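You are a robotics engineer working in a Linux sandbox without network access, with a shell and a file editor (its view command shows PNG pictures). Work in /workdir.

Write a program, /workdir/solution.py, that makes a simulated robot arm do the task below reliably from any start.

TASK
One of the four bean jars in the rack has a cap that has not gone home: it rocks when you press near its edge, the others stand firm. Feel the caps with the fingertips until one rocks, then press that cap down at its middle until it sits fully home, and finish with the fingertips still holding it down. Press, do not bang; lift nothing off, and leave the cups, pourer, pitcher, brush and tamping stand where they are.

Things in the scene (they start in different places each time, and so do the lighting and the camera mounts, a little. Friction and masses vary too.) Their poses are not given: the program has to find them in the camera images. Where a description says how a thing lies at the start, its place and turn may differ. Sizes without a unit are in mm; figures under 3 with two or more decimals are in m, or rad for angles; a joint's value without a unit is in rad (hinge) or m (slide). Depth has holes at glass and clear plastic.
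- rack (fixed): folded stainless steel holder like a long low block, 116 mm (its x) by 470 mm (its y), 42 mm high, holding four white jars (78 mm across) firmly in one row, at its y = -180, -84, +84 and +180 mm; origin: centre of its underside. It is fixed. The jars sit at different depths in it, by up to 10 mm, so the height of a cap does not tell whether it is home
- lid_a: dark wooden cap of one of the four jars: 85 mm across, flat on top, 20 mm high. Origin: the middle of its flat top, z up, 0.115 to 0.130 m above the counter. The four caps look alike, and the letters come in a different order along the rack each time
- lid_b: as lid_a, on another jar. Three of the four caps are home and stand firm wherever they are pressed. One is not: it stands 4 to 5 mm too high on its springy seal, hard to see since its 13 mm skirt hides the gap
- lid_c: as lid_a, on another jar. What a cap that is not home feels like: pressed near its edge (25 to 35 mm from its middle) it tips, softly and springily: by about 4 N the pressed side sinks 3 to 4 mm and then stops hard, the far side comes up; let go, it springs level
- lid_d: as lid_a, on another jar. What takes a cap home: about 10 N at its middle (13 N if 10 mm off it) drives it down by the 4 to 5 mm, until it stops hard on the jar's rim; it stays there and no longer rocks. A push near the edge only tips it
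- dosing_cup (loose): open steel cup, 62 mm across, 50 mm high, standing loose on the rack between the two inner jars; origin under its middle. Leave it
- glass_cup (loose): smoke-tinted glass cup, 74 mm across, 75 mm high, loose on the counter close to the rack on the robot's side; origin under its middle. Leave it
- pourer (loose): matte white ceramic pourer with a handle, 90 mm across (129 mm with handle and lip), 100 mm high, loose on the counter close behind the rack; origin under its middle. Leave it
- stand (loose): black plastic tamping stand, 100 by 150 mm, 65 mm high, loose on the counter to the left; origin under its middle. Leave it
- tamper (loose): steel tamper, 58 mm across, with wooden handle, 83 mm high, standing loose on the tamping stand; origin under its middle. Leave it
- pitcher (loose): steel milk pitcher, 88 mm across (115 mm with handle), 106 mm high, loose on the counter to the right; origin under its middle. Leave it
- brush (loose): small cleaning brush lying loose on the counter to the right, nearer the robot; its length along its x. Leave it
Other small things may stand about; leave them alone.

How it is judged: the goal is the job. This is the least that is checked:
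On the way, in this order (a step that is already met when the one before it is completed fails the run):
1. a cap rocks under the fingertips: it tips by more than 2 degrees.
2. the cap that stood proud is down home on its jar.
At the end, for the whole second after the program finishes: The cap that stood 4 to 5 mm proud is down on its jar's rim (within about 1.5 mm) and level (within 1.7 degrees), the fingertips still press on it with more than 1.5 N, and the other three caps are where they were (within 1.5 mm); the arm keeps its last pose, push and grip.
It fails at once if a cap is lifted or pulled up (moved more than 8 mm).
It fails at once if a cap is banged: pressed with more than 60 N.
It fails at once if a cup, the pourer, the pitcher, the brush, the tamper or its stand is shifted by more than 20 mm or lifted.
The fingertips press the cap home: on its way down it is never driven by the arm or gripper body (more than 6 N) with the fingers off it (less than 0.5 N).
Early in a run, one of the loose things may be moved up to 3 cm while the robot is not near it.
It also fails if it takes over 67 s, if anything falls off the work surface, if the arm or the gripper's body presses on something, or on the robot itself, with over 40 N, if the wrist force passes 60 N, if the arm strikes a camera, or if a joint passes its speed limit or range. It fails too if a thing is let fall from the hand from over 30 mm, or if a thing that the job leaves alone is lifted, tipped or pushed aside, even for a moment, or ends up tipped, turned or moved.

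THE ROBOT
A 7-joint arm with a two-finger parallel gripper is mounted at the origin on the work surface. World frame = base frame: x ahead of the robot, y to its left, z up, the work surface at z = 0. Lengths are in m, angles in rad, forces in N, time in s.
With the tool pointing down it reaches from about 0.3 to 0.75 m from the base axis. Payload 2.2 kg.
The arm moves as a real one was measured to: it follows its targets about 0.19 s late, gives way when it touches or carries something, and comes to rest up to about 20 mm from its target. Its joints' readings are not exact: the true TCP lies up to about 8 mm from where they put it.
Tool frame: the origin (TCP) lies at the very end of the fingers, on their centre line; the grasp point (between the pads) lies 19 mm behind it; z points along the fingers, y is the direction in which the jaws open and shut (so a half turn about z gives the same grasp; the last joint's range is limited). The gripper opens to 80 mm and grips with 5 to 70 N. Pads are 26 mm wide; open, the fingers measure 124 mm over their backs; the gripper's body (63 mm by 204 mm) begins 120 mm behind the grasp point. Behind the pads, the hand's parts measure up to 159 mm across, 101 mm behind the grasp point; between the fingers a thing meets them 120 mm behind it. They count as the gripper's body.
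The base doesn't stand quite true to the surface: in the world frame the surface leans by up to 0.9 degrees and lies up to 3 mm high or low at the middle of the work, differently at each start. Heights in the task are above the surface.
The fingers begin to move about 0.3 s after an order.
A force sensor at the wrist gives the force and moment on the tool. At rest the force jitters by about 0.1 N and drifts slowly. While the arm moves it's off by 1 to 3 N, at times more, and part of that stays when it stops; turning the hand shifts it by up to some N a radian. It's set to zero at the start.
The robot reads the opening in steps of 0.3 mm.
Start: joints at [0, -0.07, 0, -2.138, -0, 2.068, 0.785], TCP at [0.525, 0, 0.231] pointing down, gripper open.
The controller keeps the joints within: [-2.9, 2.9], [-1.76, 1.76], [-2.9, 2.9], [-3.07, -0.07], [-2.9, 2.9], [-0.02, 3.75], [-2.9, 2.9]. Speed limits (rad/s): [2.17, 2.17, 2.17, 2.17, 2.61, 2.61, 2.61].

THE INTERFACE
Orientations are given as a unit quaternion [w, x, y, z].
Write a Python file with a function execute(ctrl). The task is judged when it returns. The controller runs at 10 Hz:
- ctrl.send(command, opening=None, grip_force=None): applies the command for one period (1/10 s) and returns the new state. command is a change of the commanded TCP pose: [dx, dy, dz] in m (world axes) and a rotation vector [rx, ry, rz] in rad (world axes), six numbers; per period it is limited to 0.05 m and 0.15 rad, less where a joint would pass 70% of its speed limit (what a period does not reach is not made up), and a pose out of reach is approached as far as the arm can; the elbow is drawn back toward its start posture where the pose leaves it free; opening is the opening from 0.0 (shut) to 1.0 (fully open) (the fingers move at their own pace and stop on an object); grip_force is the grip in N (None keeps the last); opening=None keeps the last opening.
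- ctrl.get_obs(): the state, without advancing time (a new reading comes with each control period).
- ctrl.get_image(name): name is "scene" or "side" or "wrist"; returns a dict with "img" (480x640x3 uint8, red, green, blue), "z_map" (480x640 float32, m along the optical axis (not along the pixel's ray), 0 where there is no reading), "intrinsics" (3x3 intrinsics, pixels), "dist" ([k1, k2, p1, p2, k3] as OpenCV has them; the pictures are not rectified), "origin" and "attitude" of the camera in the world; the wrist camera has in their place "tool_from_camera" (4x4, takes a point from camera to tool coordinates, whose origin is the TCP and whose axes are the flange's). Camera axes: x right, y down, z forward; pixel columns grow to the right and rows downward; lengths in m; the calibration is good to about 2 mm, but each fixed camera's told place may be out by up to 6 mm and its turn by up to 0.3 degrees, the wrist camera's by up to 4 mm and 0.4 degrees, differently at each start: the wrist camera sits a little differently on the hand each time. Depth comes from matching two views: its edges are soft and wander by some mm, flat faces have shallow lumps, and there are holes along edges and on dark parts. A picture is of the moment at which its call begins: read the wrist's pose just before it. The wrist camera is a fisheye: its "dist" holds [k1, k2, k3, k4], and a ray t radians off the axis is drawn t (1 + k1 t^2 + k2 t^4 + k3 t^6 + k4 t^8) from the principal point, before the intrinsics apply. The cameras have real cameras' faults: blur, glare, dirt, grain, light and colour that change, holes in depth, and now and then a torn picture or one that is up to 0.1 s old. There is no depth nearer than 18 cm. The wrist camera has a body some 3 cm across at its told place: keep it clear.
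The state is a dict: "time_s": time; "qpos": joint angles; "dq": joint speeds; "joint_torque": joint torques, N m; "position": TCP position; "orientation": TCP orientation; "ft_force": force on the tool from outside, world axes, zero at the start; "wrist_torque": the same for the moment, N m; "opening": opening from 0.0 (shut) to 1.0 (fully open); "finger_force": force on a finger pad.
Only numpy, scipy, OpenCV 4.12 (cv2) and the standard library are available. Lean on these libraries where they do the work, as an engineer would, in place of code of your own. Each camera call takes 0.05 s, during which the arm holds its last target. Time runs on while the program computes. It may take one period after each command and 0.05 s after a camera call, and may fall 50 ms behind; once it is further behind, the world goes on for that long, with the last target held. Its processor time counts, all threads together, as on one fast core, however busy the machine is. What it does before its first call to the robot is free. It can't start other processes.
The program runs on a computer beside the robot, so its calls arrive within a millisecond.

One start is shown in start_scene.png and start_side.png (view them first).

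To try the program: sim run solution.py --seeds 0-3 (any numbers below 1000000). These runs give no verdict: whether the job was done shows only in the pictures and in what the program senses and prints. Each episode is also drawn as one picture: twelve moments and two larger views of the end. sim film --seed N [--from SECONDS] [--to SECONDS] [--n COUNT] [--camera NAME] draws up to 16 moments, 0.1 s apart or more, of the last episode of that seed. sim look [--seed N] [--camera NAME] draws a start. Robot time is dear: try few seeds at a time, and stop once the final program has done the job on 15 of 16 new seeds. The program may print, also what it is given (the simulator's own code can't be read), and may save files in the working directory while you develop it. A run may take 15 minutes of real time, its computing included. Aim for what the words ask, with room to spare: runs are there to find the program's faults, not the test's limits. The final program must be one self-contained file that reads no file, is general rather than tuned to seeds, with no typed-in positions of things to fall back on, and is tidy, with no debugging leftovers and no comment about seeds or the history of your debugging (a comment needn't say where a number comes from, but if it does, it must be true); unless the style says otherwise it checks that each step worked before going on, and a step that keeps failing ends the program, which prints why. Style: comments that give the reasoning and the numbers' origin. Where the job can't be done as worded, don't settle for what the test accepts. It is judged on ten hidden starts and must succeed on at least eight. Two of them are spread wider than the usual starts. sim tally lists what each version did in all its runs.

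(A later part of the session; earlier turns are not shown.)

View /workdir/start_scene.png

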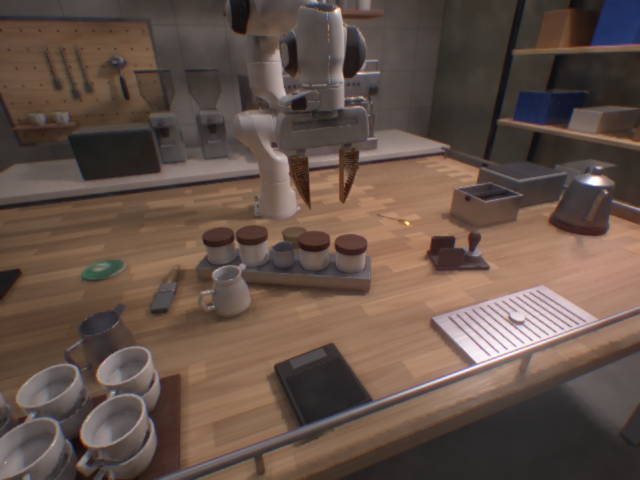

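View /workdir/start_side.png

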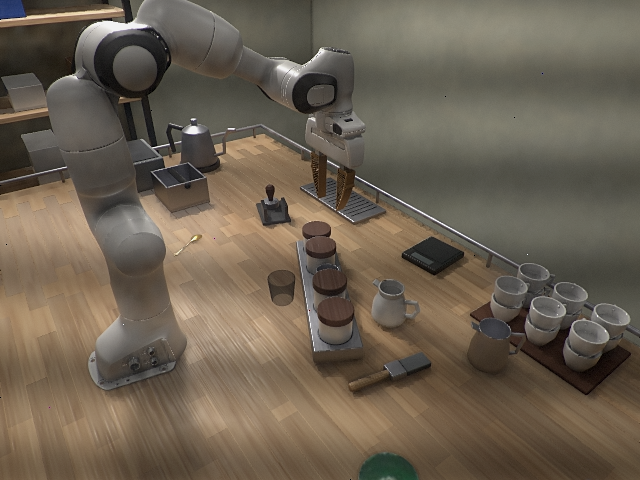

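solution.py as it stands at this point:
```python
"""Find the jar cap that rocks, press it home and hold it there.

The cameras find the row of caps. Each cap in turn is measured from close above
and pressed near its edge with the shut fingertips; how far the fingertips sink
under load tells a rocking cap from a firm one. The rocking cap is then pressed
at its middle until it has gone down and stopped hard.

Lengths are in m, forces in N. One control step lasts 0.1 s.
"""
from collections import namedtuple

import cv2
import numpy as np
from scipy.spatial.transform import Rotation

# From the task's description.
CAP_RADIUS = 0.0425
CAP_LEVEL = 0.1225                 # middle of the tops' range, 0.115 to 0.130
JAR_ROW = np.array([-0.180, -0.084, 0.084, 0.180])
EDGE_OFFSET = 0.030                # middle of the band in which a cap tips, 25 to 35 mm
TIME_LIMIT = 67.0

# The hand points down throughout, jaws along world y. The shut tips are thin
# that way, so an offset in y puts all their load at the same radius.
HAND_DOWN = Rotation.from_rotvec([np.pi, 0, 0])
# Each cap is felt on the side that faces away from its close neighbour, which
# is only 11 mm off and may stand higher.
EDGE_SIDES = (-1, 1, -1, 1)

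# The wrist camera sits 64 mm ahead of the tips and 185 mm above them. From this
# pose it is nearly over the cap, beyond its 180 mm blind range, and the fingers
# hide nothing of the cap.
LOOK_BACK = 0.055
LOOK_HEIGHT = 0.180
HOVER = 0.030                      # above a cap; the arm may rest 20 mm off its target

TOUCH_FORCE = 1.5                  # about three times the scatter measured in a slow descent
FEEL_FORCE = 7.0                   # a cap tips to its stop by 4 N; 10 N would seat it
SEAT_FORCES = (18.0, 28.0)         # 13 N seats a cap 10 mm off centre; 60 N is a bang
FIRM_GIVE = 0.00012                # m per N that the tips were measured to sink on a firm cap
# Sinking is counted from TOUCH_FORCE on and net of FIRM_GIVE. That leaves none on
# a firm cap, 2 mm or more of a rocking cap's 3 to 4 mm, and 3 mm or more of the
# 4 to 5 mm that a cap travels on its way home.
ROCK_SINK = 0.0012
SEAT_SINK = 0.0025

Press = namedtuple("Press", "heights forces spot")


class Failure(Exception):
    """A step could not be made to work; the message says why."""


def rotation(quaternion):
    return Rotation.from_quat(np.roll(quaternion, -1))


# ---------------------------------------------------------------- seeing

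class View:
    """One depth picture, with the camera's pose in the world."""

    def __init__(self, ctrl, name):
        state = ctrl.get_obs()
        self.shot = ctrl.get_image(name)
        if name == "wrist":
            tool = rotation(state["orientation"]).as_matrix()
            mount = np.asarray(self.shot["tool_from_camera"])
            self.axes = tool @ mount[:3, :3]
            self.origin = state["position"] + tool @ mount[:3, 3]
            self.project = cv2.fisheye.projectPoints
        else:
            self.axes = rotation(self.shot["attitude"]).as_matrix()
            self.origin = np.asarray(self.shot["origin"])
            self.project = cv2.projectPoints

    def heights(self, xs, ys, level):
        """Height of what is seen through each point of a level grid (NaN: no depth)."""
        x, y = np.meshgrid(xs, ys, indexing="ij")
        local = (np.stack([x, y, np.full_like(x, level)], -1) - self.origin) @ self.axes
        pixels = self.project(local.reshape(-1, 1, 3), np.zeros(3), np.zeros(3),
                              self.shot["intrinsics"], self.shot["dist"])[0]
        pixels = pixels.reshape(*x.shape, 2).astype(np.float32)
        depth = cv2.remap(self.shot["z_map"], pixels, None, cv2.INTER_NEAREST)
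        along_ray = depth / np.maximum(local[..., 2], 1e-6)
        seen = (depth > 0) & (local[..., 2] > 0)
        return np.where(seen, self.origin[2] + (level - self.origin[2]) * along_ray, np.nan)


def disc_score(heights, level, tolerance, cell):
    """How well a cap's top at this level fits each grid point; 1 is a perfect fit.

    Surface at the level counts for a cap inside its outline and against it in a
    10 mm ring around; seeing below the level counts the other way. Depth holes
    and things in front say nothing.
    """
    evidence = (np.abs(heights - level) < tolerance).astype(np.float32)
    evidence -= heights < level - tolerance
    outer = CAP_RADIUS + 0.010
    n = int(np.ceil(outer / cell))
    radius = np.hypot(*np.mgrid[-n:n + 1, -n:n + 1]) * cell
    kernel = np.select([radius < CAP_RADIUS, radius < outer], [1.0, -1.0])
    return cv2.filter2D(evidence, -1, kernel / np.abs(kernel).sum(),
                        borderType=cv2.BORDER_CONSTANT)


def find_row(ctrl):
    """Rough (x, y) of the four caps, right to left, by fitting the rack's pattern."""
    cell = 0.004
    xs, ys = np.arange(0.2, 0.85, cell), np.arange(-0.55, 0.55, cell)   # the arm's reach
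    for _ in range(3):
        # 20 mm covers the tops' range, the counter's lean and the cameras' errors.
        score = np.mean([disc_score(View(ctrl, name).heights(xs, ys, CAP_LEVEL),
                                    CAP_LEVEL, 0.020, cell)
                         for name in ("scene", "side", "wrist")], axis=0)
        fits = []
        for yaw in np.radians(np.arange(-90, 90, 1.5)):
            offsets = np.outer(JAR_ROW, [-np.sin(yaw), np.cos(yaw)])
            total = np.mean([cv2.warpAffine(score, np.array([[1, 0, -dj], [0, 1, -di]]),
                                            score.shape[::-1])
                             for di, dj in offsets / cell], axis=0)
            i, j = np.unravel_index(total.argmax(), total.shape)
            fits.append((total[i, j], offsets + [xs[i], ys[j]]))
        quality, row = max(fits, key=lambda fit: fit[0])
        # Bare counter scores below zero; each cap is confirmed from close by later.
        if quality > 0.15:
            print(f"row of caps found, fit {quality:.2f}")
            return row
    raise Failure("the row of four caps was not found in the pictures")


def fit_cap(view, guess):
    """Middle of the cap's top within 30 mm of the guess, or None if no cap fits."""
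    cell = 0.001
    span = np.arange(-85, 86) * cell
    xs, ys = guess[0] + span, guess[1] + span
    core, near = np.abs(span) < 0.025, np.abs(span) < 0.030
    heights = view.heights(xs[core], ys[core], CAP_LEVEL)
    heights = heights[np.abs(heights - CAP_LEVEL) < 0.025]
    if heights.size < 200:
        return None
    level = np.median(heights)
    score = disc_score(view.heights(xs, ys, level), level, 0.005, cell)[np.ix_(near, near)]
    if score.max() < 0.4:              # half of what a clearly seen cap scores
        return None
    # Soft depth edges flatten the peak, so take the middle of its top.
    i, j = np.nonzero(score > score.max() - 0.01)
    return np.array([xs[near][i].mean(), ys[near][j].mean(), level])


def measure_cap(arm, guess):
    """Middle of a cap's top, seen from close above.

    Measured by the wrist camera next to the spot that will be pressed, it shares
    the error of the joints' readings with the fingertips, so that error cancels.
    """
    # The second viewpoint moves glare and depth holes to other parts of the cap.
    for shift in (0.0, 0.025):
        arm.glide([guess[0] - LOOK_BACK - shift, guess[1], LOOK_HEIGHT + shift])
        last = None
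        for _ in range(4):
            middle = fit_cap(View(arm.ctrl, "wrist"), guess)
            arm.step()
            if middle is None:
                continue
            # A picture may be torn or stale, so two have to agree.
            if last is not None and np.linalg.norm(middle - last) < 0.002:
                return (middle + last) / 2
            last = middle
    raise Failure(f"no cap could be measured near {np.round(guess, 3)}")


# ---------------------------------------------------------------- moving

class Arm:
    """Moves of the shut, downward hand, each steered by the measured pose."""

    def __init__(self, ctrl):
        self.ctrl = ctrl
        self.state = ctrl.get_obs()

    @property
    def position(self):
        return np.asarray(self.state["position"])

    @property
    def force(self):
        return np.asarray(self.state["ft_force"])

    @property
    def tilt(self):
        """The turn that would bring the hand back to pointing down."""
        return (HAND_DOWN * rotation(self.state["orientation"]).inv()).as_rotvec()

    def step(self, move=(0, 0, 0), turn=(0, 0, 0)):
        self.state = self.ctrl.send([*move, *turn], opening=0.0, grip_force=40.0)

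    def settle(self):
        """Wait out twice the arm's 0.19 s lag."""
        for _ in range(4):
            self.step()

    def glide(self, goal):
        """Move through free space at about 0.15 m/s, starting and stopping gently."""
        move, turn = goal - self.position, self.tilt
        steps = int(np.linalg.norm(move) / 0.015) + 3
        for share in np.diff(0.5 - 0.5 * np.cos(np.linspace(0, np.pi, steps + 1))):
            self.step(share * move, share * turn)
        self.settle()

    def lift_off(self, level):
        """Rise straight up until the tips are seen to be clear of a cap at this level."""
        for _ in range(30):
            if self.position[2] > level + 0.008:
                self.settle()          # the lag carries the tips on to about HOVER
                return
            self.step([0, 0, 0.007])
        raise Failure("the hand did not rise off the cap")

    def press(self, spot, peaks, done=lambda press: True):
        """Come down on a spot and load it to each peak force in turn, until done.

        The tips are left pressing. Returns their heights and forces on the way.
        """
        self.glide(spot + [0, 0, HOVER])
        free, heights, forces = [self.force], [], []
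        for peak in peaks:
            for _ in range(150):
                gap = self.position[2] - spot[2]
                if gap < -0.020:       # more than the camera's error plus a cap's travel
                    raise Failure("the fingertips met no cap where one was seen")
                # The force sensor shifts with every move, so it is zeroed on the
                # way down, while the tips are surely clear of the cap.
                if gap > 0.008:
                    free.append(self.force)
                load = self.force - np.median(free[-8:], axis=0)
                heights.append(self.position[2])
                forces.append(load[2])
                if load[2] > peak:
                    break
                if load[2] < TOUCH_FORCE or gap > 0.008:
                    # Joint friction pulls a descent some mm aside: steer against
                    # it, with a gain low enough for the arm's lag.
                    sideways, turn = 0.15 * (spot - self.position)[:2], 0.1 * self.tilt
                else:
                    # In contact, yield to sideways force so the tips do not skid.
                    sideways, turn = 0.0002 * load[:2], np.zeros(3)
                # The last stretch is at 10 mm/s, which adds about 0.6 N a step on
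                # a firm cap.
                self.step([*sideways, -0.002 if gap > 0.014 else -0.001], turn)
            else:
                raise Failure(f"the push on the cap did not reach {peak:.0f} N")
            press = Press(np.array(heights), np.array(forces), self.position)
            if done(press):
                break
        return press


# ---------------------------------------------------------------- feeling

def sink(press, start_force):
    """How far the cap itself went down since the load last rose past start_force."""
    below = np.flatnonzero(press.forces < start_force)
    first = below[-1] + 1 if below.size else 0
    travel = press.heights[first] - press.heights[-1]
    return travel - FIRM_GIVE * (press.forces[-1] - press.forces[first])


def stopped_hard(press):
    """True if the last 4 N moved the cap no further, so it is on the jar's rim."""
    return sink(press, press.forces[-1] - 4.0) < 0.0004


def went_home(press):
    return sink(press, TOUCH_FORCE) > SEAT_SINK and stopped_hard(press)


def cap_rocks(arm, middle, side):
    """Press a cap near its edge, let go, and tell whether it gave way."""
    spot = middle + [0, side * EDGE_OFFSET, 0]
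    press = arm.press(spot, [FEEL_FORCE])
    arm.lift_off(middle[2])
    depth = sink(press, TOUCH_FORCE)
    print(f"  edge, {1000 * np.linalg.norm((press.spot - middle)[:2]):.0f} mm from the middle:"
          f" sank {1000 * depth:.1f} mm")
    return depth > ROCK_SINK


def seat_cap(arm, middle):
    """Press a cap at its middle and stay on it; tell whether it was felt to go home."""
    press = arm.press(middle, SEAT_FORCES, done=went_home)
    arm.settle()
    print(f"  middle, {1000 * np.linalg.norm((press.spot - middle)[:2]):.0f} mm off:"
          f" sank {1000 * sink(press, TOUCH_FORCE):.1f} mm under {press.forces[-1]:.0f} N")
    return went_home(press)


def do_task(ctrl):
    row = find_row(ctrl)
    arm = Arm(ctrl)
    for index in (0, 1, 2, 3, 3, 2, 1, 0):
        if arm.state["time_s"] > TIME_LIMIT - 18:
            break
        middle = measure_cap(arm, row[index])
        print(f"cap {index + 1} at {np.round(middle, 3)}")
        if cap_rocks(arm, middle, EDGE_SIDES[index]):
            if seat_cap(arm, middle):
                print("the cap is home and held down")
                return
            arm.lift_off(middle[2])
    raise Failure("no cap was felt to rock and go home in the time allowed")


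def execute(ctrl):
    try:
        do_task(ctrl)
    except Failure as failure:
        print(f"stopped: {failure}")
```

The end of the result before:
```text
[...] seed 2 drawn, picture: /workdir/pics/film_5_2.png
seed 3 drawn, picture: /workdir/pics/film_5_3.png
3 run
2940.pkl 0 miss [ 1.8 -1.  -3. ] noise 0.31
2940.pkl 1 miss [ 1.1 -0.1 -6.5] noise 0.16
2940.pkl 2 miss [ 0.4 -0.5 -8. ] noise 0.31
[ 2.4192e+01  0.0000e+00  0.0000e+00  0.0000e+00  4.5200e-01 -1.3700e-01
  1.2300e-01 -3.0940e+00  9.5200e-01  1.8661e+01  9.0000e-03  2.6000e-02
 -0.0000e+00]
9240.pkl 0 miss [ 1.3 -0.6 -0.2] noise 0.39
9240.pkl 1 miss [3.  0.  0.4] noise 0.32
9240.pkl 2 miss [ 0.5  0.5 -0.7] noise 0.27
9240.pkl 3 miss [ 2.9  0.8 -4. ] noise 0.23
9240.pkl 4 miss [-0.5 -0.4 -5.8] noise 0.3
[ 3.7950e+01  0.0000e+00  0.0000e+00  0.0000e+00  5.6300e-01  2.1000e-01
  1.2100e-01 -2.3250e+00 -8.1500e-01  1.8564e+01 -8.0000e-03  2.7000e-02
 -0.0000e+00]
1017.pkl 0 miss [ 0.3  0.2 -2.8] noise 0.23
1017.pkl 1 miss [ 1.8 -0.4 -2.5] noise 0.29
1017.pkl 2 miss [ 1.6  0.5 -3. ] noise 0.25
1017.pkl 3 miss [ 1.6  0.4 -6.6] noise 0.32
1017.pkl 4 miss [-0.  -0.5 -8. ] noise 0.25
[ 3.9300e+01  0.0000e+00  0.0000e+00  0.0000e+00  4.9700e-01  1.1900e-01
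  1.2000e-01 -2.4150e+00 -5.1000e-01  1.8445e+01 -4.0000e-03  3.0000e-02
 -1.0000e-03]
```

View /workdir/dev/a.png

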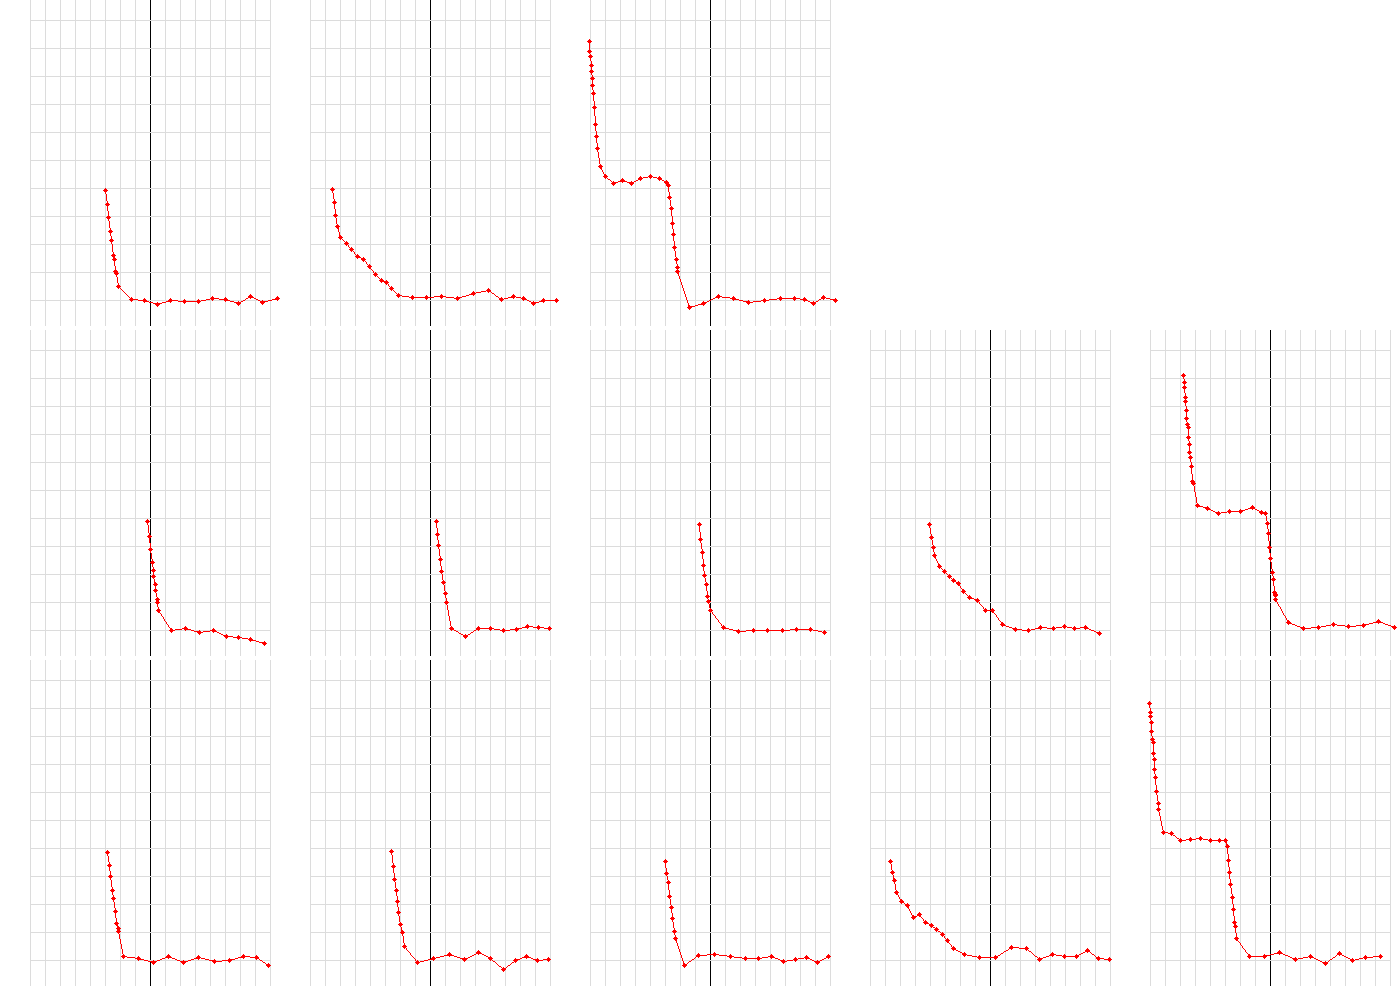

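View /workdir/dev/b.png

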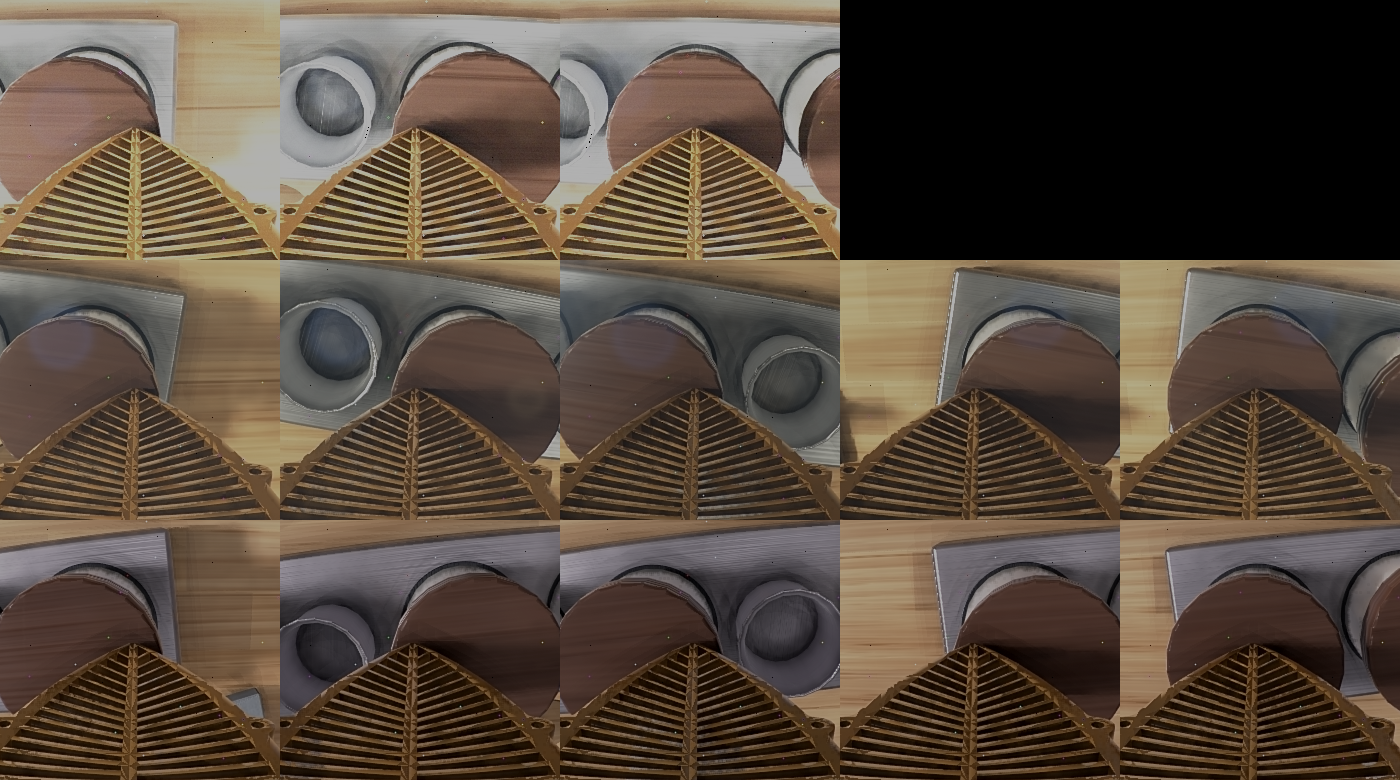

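```bash
cd /workdir; python3 - <<'E'
s=open('solution.py').read()
def rep(a,b):
    global s
    assert s.count(a)==1,a
    s=s.replace(a,b)
rep("""TOUCH_FORCE = 1.5                  # about three times the scatter measured in a slow descent
FEEL_FORCE = 7.0                   # a cap tips to its stop by 4 N; 10 N would seat it
""","""TOUCH_FORCE = 1.5                  # five times the 0.3 N scatter measured in a slow descent
FEEL_FORCE = 6.0                   # past the 4 N that tips a cap, short of the 10 N that seats it
""")
rep("""FIRM_GIVE = 0.00012 ""","""HOLD_FORCE = 5.0                   # the 1.5 N asked for, plus 3 N that the sensor may be off
FIRM_GIVE = 0.00012 """)
rep("""# Sinking is counted from TOUCH_FORCE on and net of FIRM_GIVE. That leaves none on
# a firm cap, 2 mm or more of a rocking cap's 3 to 4 mm, and 3 mm or more of the
# 4 to 5 mm that a cap travels on its way home.
ROCK_SINK = 0.0012
""","""# Sinking is counted from TOUCH_FORCE on and net of FIRM_GIVE. Measured that way it
# is nil on a firm cap, about 2.5 mm on one that rocks and about 4 mm on the way home.
ROCK_SINK = 0.0010
""")
rep("""TIME_LIMIT = 67.0
""","""TIME_LIMIT = 67.0

CAP_TIME = 20.0                    # s; to measure, feel and seat one cap takes about 16
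""")
rep("TIME_LIMIT - 18","TIME_LIMIT - CAP_TIME")
rep("""    return went_home(press)


def do_task""","""    return went_home(press) and arm.force[2] > HOLD_FORCE


def do_task""")
rep("""    for index in (0, 1, 2, 3, 3, 2, 1, 0):
""","""    # Along the row, and back again if the first pass brought no cap home.
    for index in (0, 1, 2, 3, 3, 2, 1, 0):
""")
rep("""                return
            arm.lift_off(middle[2])
""","""                return
            print("  it was not felt to go home")
            arm.lift_off(middle[2])
""")
rep('''tell whether it was felt to go home."""''','''tell whether it is home and held."""''')
open('solution.py','w').write(s)
E
sim run solution.py --seeds 100-105
```

```text
seed 100: ran (17.33 s, 0.18 s of it while the program computed)
  peaks (forces smoothed over 0.04 s; joint_speed as a share of its limit): {'wrist_N': 18.71, 'joint_speed': 0.2}
  printed:
    row of caps found, fit 0.52
    cap 1 at [ 0.474 -0.263  0.128]
      edge, 30 mm from the middle: sank 2.3 mm
      middle, 1 mm off: sank 3.8 mm under 18 N
    the cap is home and held down
seed 101: ran (24.37 s, 0.12 s of it while the program computed)
  peaks (forces smoothed over 0.04 s; joint_speed as a share of its limit): {'wrist_N': 18.96, 'joint_speed': 0.2}
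  printed:
    row of caps found, fit 0.45
    cap 1 at [ 0.369 -0.272  0.123]
      edge, 31 mm from the middle: sank 0.0 mm
    cap 2 at [ 0.413 -0.186  0.128]
      edge, 30 mm from the middle: sank 2.1 mm
      middle, 1 mm off: sank 3.5 mm under 19 N
    the cap is home and held down
seed 102: ran (15.21 s, 0.16 s of it while the program computed)
  peaks (forces smoothed over 0.04 s; joint_speed as a share of its limit): {'wrist_N': 19.33, 'joint_speed': 0.21}
  printed:
    row of caps found, fit 0.42
    cap 1 at [ 0.472 -0.097  0.123]
      edge, 31 mm from the middle: sank 2.1 mm
      middle, 1 mm off: sank 3.9 mm under 19 N
    the cap is home and held down
seed 103: ran (30.72 s, 0.17 s of it while the program computed)
  peaks (forces smoothed over 0.04 s; joint_speed as a share of its limit): {'wrist_N': 19.12, 'joint_speed': 0.22}
  printed:
    row of caps found, fit 0.31
    cap 1 at [ 0.456 -0.098  0.123]
      edge, 31 mm from the middle: sank -0.0 mm
    cap 2 at [ 0.445 -0.002  0.119]
      edge, 30 mm from the middle: sank -0.0 mm
    cap 3 at [0.425 0.167 0.122]
      edge, 29 mm from the middle: sank 2.2 mm
      middle, 1 mm off: sank 4.1 mm under 18 N
    the cap is home and held down
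seed 104: ran (24.58 s, 0.23 s of it while the program computed)
  peaks (forces smoothed over 0.04 s; joint_speed as a share of its limit): {'wrist_N': 18.73, 'joint_speed': 0.17}
  printed:
    row of caps found, fit 0.47
    cap 1 at [ 0.522 -0.158  0.122]
      edge, 31 mm from the middle: sank -0.0 mm
    cap 2 at [ 0.541 -0.063  0.123]
      edge, 30 mm from the middle: sank 2.7 mm
      middle, 1 mm off: sank 4.0 mm under 19 N
    the cap is home and held down
seed 105: ran (24.39 s, 0.14 s of it while the program computed)
  peaks (forces smoothed over 0.04 s; joint_speed as a share of its limit): {'wrist_N': 18.86, 'joint_speed': 0.22}
  printed:
    row of caps found, fit 0.54
    cap 1 at [ 0.64  -0.192  0.128]
      edge, 28 mm from the middle: sank 0.1 mm
    cap 2 at [ 0.619 -0.098  0.127]
      edge, 29 mm from the middle: sank 2.8 mm
      middle, 2 mm off: sank 4.2 mm under 19 N
    the cap is home and held down
seed 100 drawn, picture: /workdir/pics/film_11_100.png
seed 101 drawn, picture: /workdir/pics/film_11_101.png
seed 102 drawn, picture: /workdir/pics/film_11_102.png
seed 103 drawn, picture: /workdir/pics/film_11_103.png
seed 104 drawn, picture: /workdir/pics/film_11_104.png
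seed 105 drawn, picture: /workdir/pics/film_11_105.png
6 run
```

View /workdir/pics/film_11_101.png

View /workdir/pics/film_11_103.png

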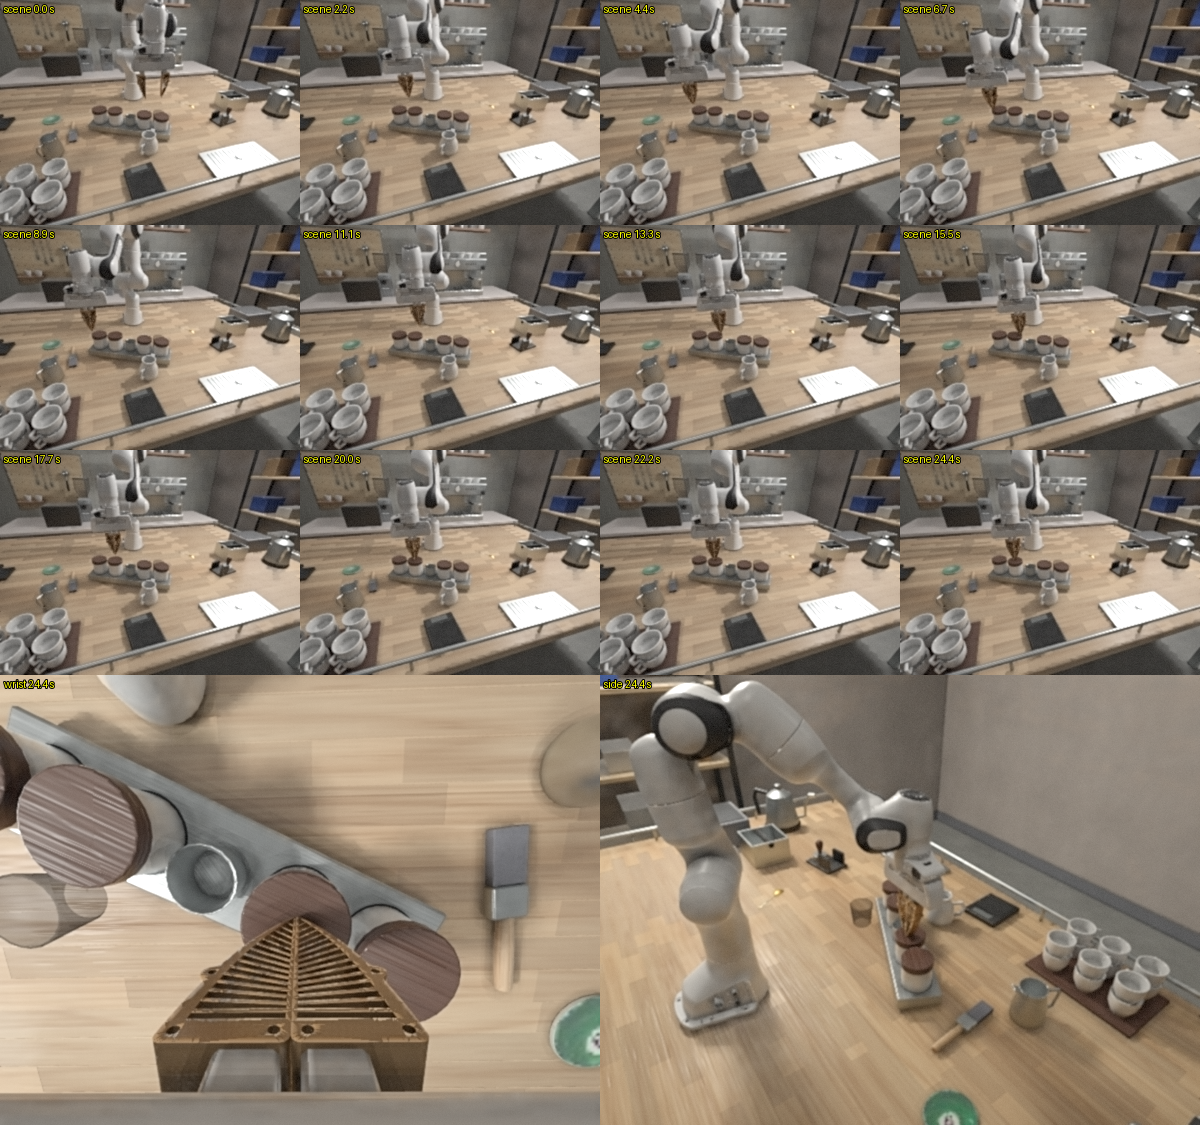

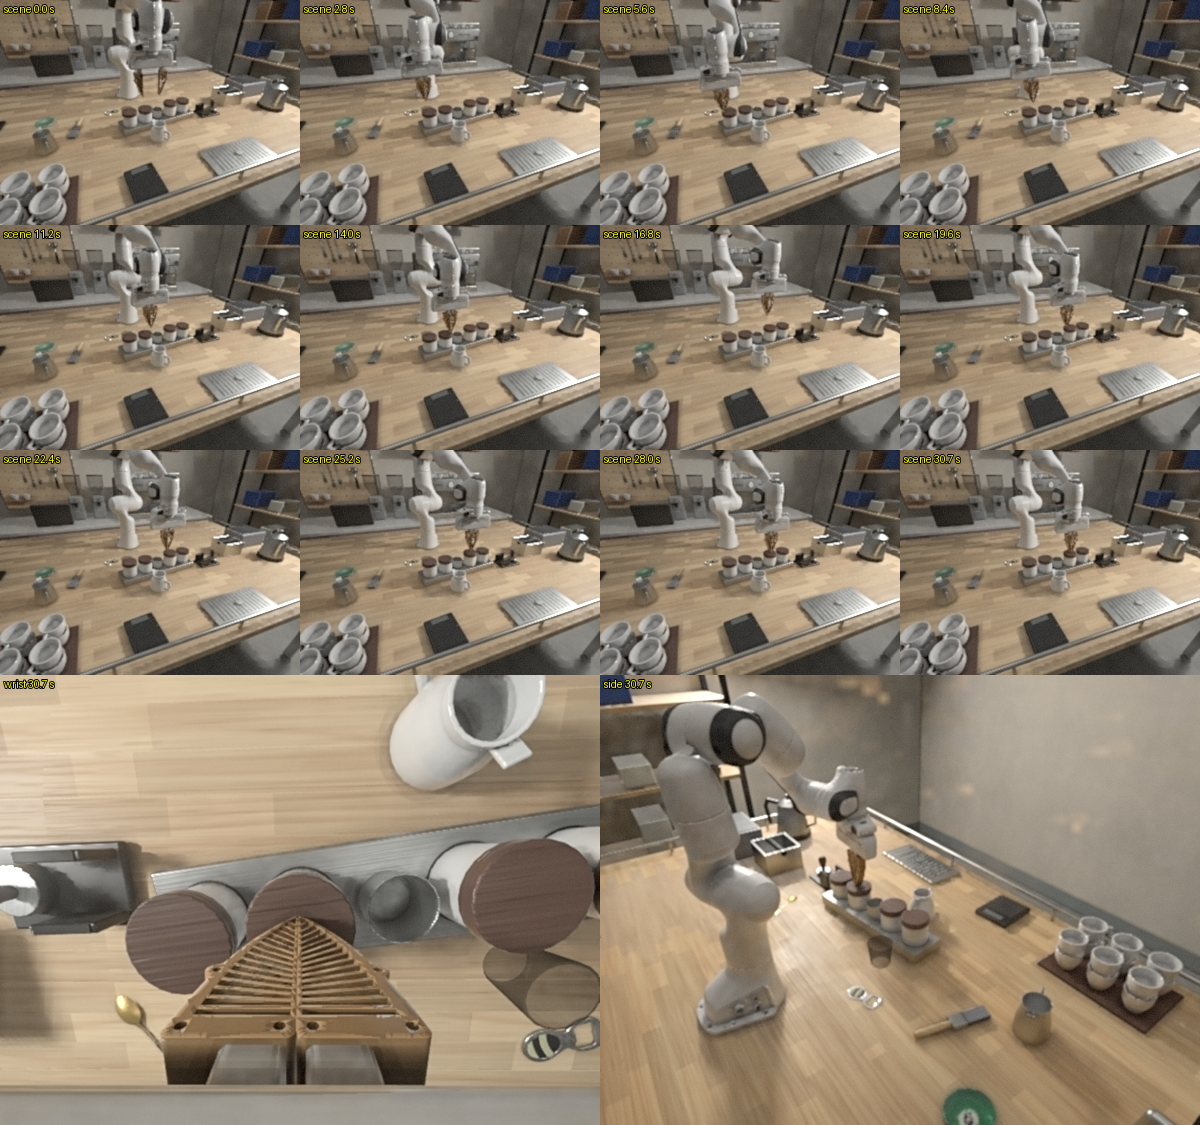

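```bash
cd /workdir; sim run solution.py --seeds 106-115 | grep -v drawn; python3 - <<'E'
import pickle,glob,numpy as np
for f in sorted(glob.glob('dev/r_*.pkl')):
    L,P=pickle.load(open(f,'rb'))
    ends=np.flatnonzero((L[:-1,3]==0.007)&(L[1:,3]!=0.007))
    print([round(1000*(L[e+4,6]-p[0][2])) for e,p in zip(ends,P)])
E
```

```text
seed 106: ran (23.87 s, 0.23 s of it while the program computed)
  peaks (forces smoothed over 0.04 s; joint_speed as a share of its limit): {'wrist_N': 19.22, 'joint_speed': 0.22}
  printed:
    row of caps found, fit 0.41
    cap 1 at [ 0.402 -0.149  0.12 ]
      edge, 31 mm from the middle: sank -0.0 mm
    cap 2 at [ 0.431 -0.056  0.127]
      edge, 30 mm from the middle: sank 2.5 mm
      middle, 0 mm off: sank 4.0 mm under 18 N
    the cap is home and held down
seed 107: ran (38.8 s, 0.15 s of it while the program computed)
  peaks (forces smoothed over 0.04 s; joint_speed as a share of its limit): {'wrist_N': 18.71, 'joint_speed': 0.22}
  printed:
    row of caps found, fit 0.49
    cap 1 at [ 0.511 -0.236  0.123]
      edge, 30 mm from the middle: sank 0.0 mm
    cap 2 at [ 0.551 -0.147  0.118]
      edge, 30 mm from the middle: sank 0.0 mm
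    cap 3 at [0.621 0.007 0.117]
      edge, 31 mm from the middle: sank 0.0 mm
    cap 4 at [0.661 0.094 0.122]
      edge, 30 mm from the middle: sank 2.6 mm
      middle, 0 mm off: sank 4.3 mm under 18 N
    the cap is home and held down
seed 108: ran (30.74 s, 0.19 s of it while the program computed)
  peaks (forces smoothed over 0.04 s; joint_speed as a share of its limit): {'wrist_N': 18.8, 'joint_speed': 0.18}
  printed:
    row of caps found, fit 0.54
    cap 1 at [ 0.44  -0.249  0.121]
      edge, 31 mm from the middle: sank -0.1 mm
    cap 2 at [ 0.475 -0.158  0.119]
      edge, 30 mm from the middle: sank -0.0 mm
    cap 3 at [ 0.536 -0.001  0.131]
      edge, 30 mm from the middle: sank 2.2 mm
      middle, 1 mm off: sank 3.8 mm under 18 N
    the cap is home and held down
seed 109: ran (23.75 s, 0.2 s of it while the program computed)
  peaks (forces smoothed over 0.04 s; joint_speed as a share of its limit): {'wrist_N': 19.44, 'joint_speed': 0.25}
  printed:
    row of caps found, fit 0.37
    cap 1 at [ 0.487 -0.058  0.125]
      edge, 31 mm from the middle: sank 0.1 mm
    cap 2 at [0.475 0.038 0.131]
      edge, 30 mm from the middle: sank 2.4 mm
      middle, 0 mm off: sank 4.0 mm under 18 N
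    the cap is home and held down
seed 110: ran (39.78 s, 0.12 s of it while the program computed)
  peaks (forces smoothed over 0.04 s; joint_speed as a share of its limit): {'wrist_N': 19.02, 'joint_speed': 0.2}
  printed:
    row of caps found, fit 0.48
    cap 1 at [ 0.528 -0.061  0.124]
      edge, 31 mm from the middle: sank -0.0 mm
    cap 2 at [0.527 0.036 0.124]
      edge, 30 mm from the middle: sank 0.1 mm
    cap 3 at [0.526 0.206 0.13 ]
      edge, 30 mm from the middle: sank 0.0 mm
    cap 4 at [0.524 0.302 0.129]
      edge, 30 mm from the middle: sank 2.6 mm
      middle, 0 mm off: sank 4.2 mm under 18 N
    the cap is home and held down
seed 111: ran (38.95 s, 0.1 s of it while the program computed)
  peaks (forces smoothed over 0.04 s; joint_speed as a share of its limit): {'wrist_N': 18.64, 'joint_speed': 0.2}
  printed:
    row of caps found, fit 0.45
    cap 1 at [ 0.525 -0.168  0.123]
      edge, 31 mm from the middle: sank 0.0 mm
    cap 2 at [ 0.496 -0.076  0.127]
      edge, 30 mm from the middle: sank 0.0 mm
    cap 3 at [0.446 0.085 0.126]
      edge, 30 mm from the middle: sank -0.0 mm
    cap 4 at [0.417 0.178 0.127]
      edge, 30 mm from the middle: sank 2.5 mm
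      middle, 1 mm off: sank 4.0 mm under 18 N
    the cap is home and held down
seed 112: ran (31.85 s)
  peaks (forces smoothed over 0.04 s; joint_speed as a share of its limit): {'wrist_N': 18.68, 'joint_speed': 0.25}
  printed:
    row of caps found, fit 0.41
    cap 1 at [ 0.413 -0.113  0.126]
      edge, 31 mm from the middle: sank 0.0 mm
    cap 2 at [ 0.459 -0.027  0.124]
      edge, 30 mm from the middle: sank -0.0 mm
    cap 3 at [0.54  0.123 0.13 ]
      edge, 30 mm from the middle: sank 2.5 mm
      middle, 2 mm off: sank 3.7 mm under 18 N
    the cap is home and held down
seed 113: ran (17.5 s, 0.15 s of it while the program computed)
  peaks (forces smoothed over 0.04 s; joint_speed as a share of its limit): {'wrist_N': 18.92, 'joint_speed': 0.21}
  printed:
    row of caps found, fit 0.55
    cap 1 at [ 0.591 -0.248  0.125]
      edge, 28 mm from the middle: sank 2.2 mm
      middle, 1 mm off: sank 4.3 mm under 18 N
    the cap is home and held down
seed 114: ran (23.15 s)
  peaks (forces smoothed over 0.04 s; joint_speed as a share of its limit): {'wrist_N': 18.87, 'joint_speed': 0.17}
  printed:
    row of caps found, fit 0.53
    cap 1 at [ 0.52  -0.14   0.115]
      edge, 31 mm from the middle: sank 0.0 mm
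    cap 2 at [ 0.533 -0.044  0.121]
      edge, 30 mm from the middle: sank 2.2 mm
      middle, 1 mm off: sank 3.9 mm under 18 N
    the cap is home and held down
seed 115: ran (23.25 s)
  peaks (forces smoothed over 0.04 s; joint_speed as a share of its limit): {'wrist_N': 18.73, 'joint_speed': 0.23}
  printed:
    row of caps found, fit 0.49
    cap 1 at [ 0.566 -0.235  0.122]
      edge, 29 mm from the middle: sank -0.0 mm
    cap 2 at [ 0.53  -0.146  0.126]
      edge, 29 mm from the middle: sank 3.0 mm
      middle, 3 mm off: sank 4.0 mm under 18 N
    the cap is home and held down
10 run
[29, 31]
[31, 27, 25, 28]
[30, 31, 31, 25]
```

```bash
cd /workdir; sim tally; python3 - <<'E'
import cv2,glob,numpy as np
T=[]
for s in range(100,116):
    im=cv2.imread(glob.glob('pics/film_*_%d.png'%s)[0])[675:]
    t=cv2.resize(im,None,fx=.55,fy=.55,interpolation=cv2.INTER_AREA); cv2.putText(t,str(s),(5,40),0,.7,(0,0,255),2); T.append(t)
for n,k in (('a',0),('b',8)):
    cv2.imwrite('dev/%s.png'%n,np.vstack([np.hstack(T[i:i+2]) for i in range(k,k+8,2)]))
E
```

View /workdir/dev/a.png

View /workdir/dev/b.png

```text
version 1, dev/cap.py: 1 runs, on seeds 0; peak wrist force 1 N, highest fall 0 mm, largest shift of a thing to be left alone 0 mm
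version 2, dev/exp1.py: 1 runs, on seeds 1; peak wrist force 8 N, highest fall 0 mm, largest shift of a thing to be left alone 0 mm
version 3, dev/t.py: 3 runs, on seeds 0,2-3; peak wrist force 19 N, highest fall 0 mm, largest shift of a thing to be left alone 0 mm
version 4, solution.py as it stands: 16 runs, on seeds 100-115; peak wrist force 19 N, highest fall 0 mm, largest shift of a thing to be left alone 0 mm
```

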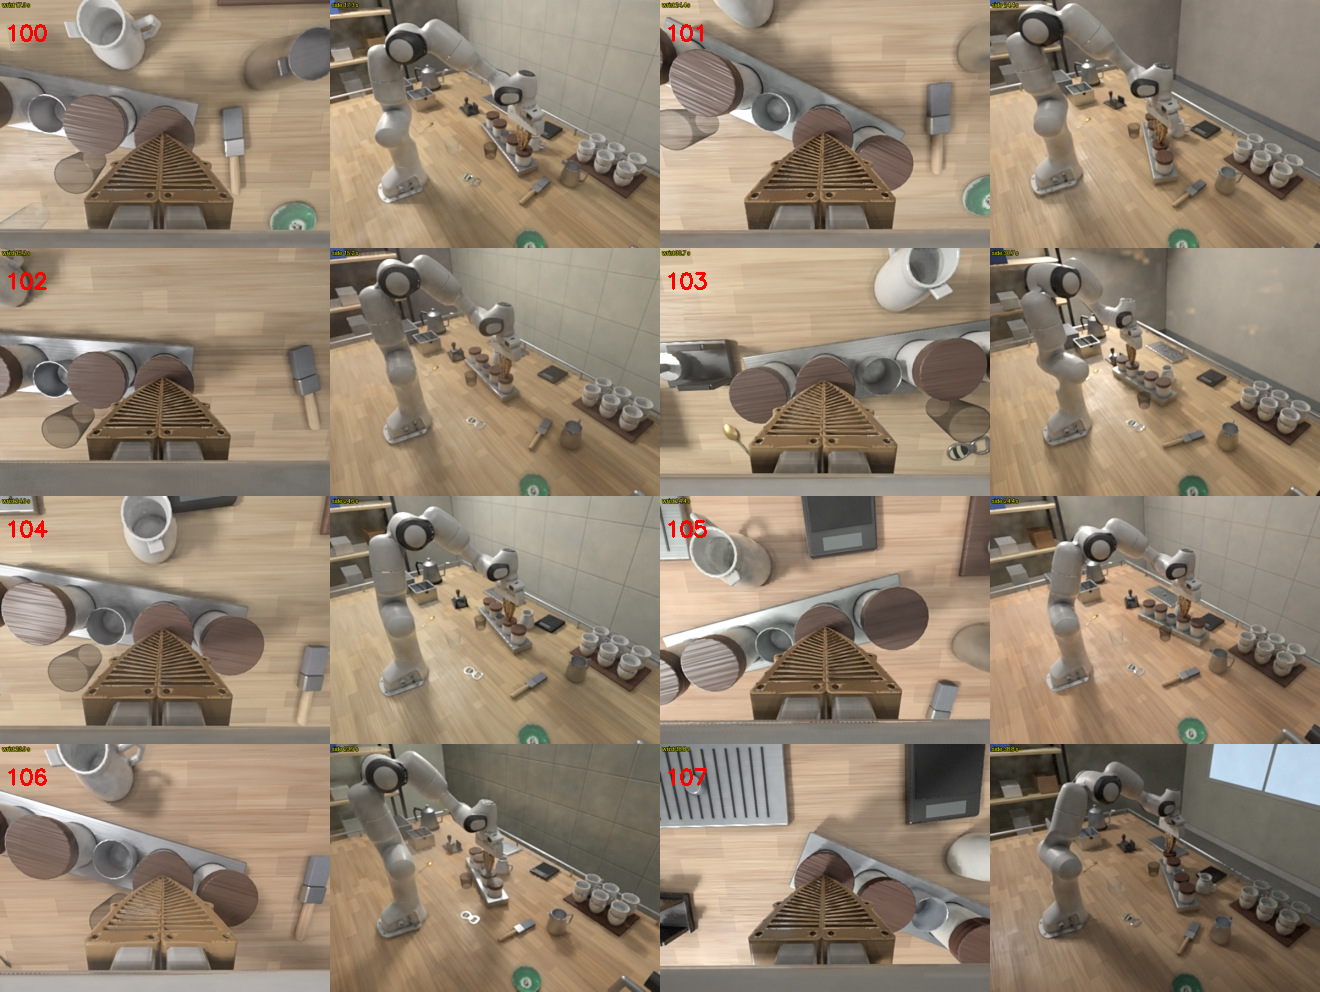

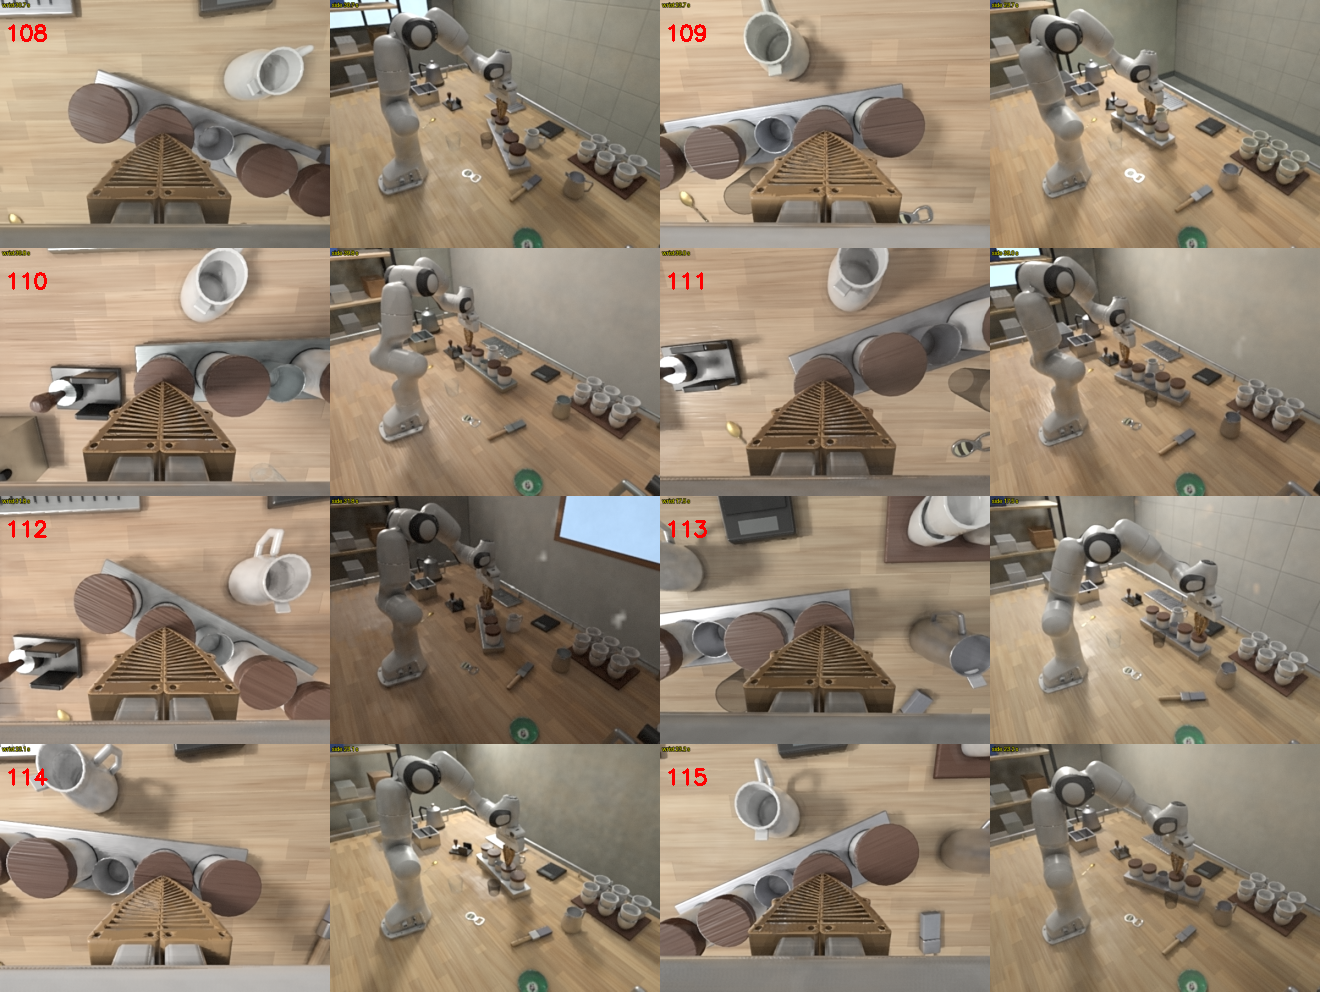

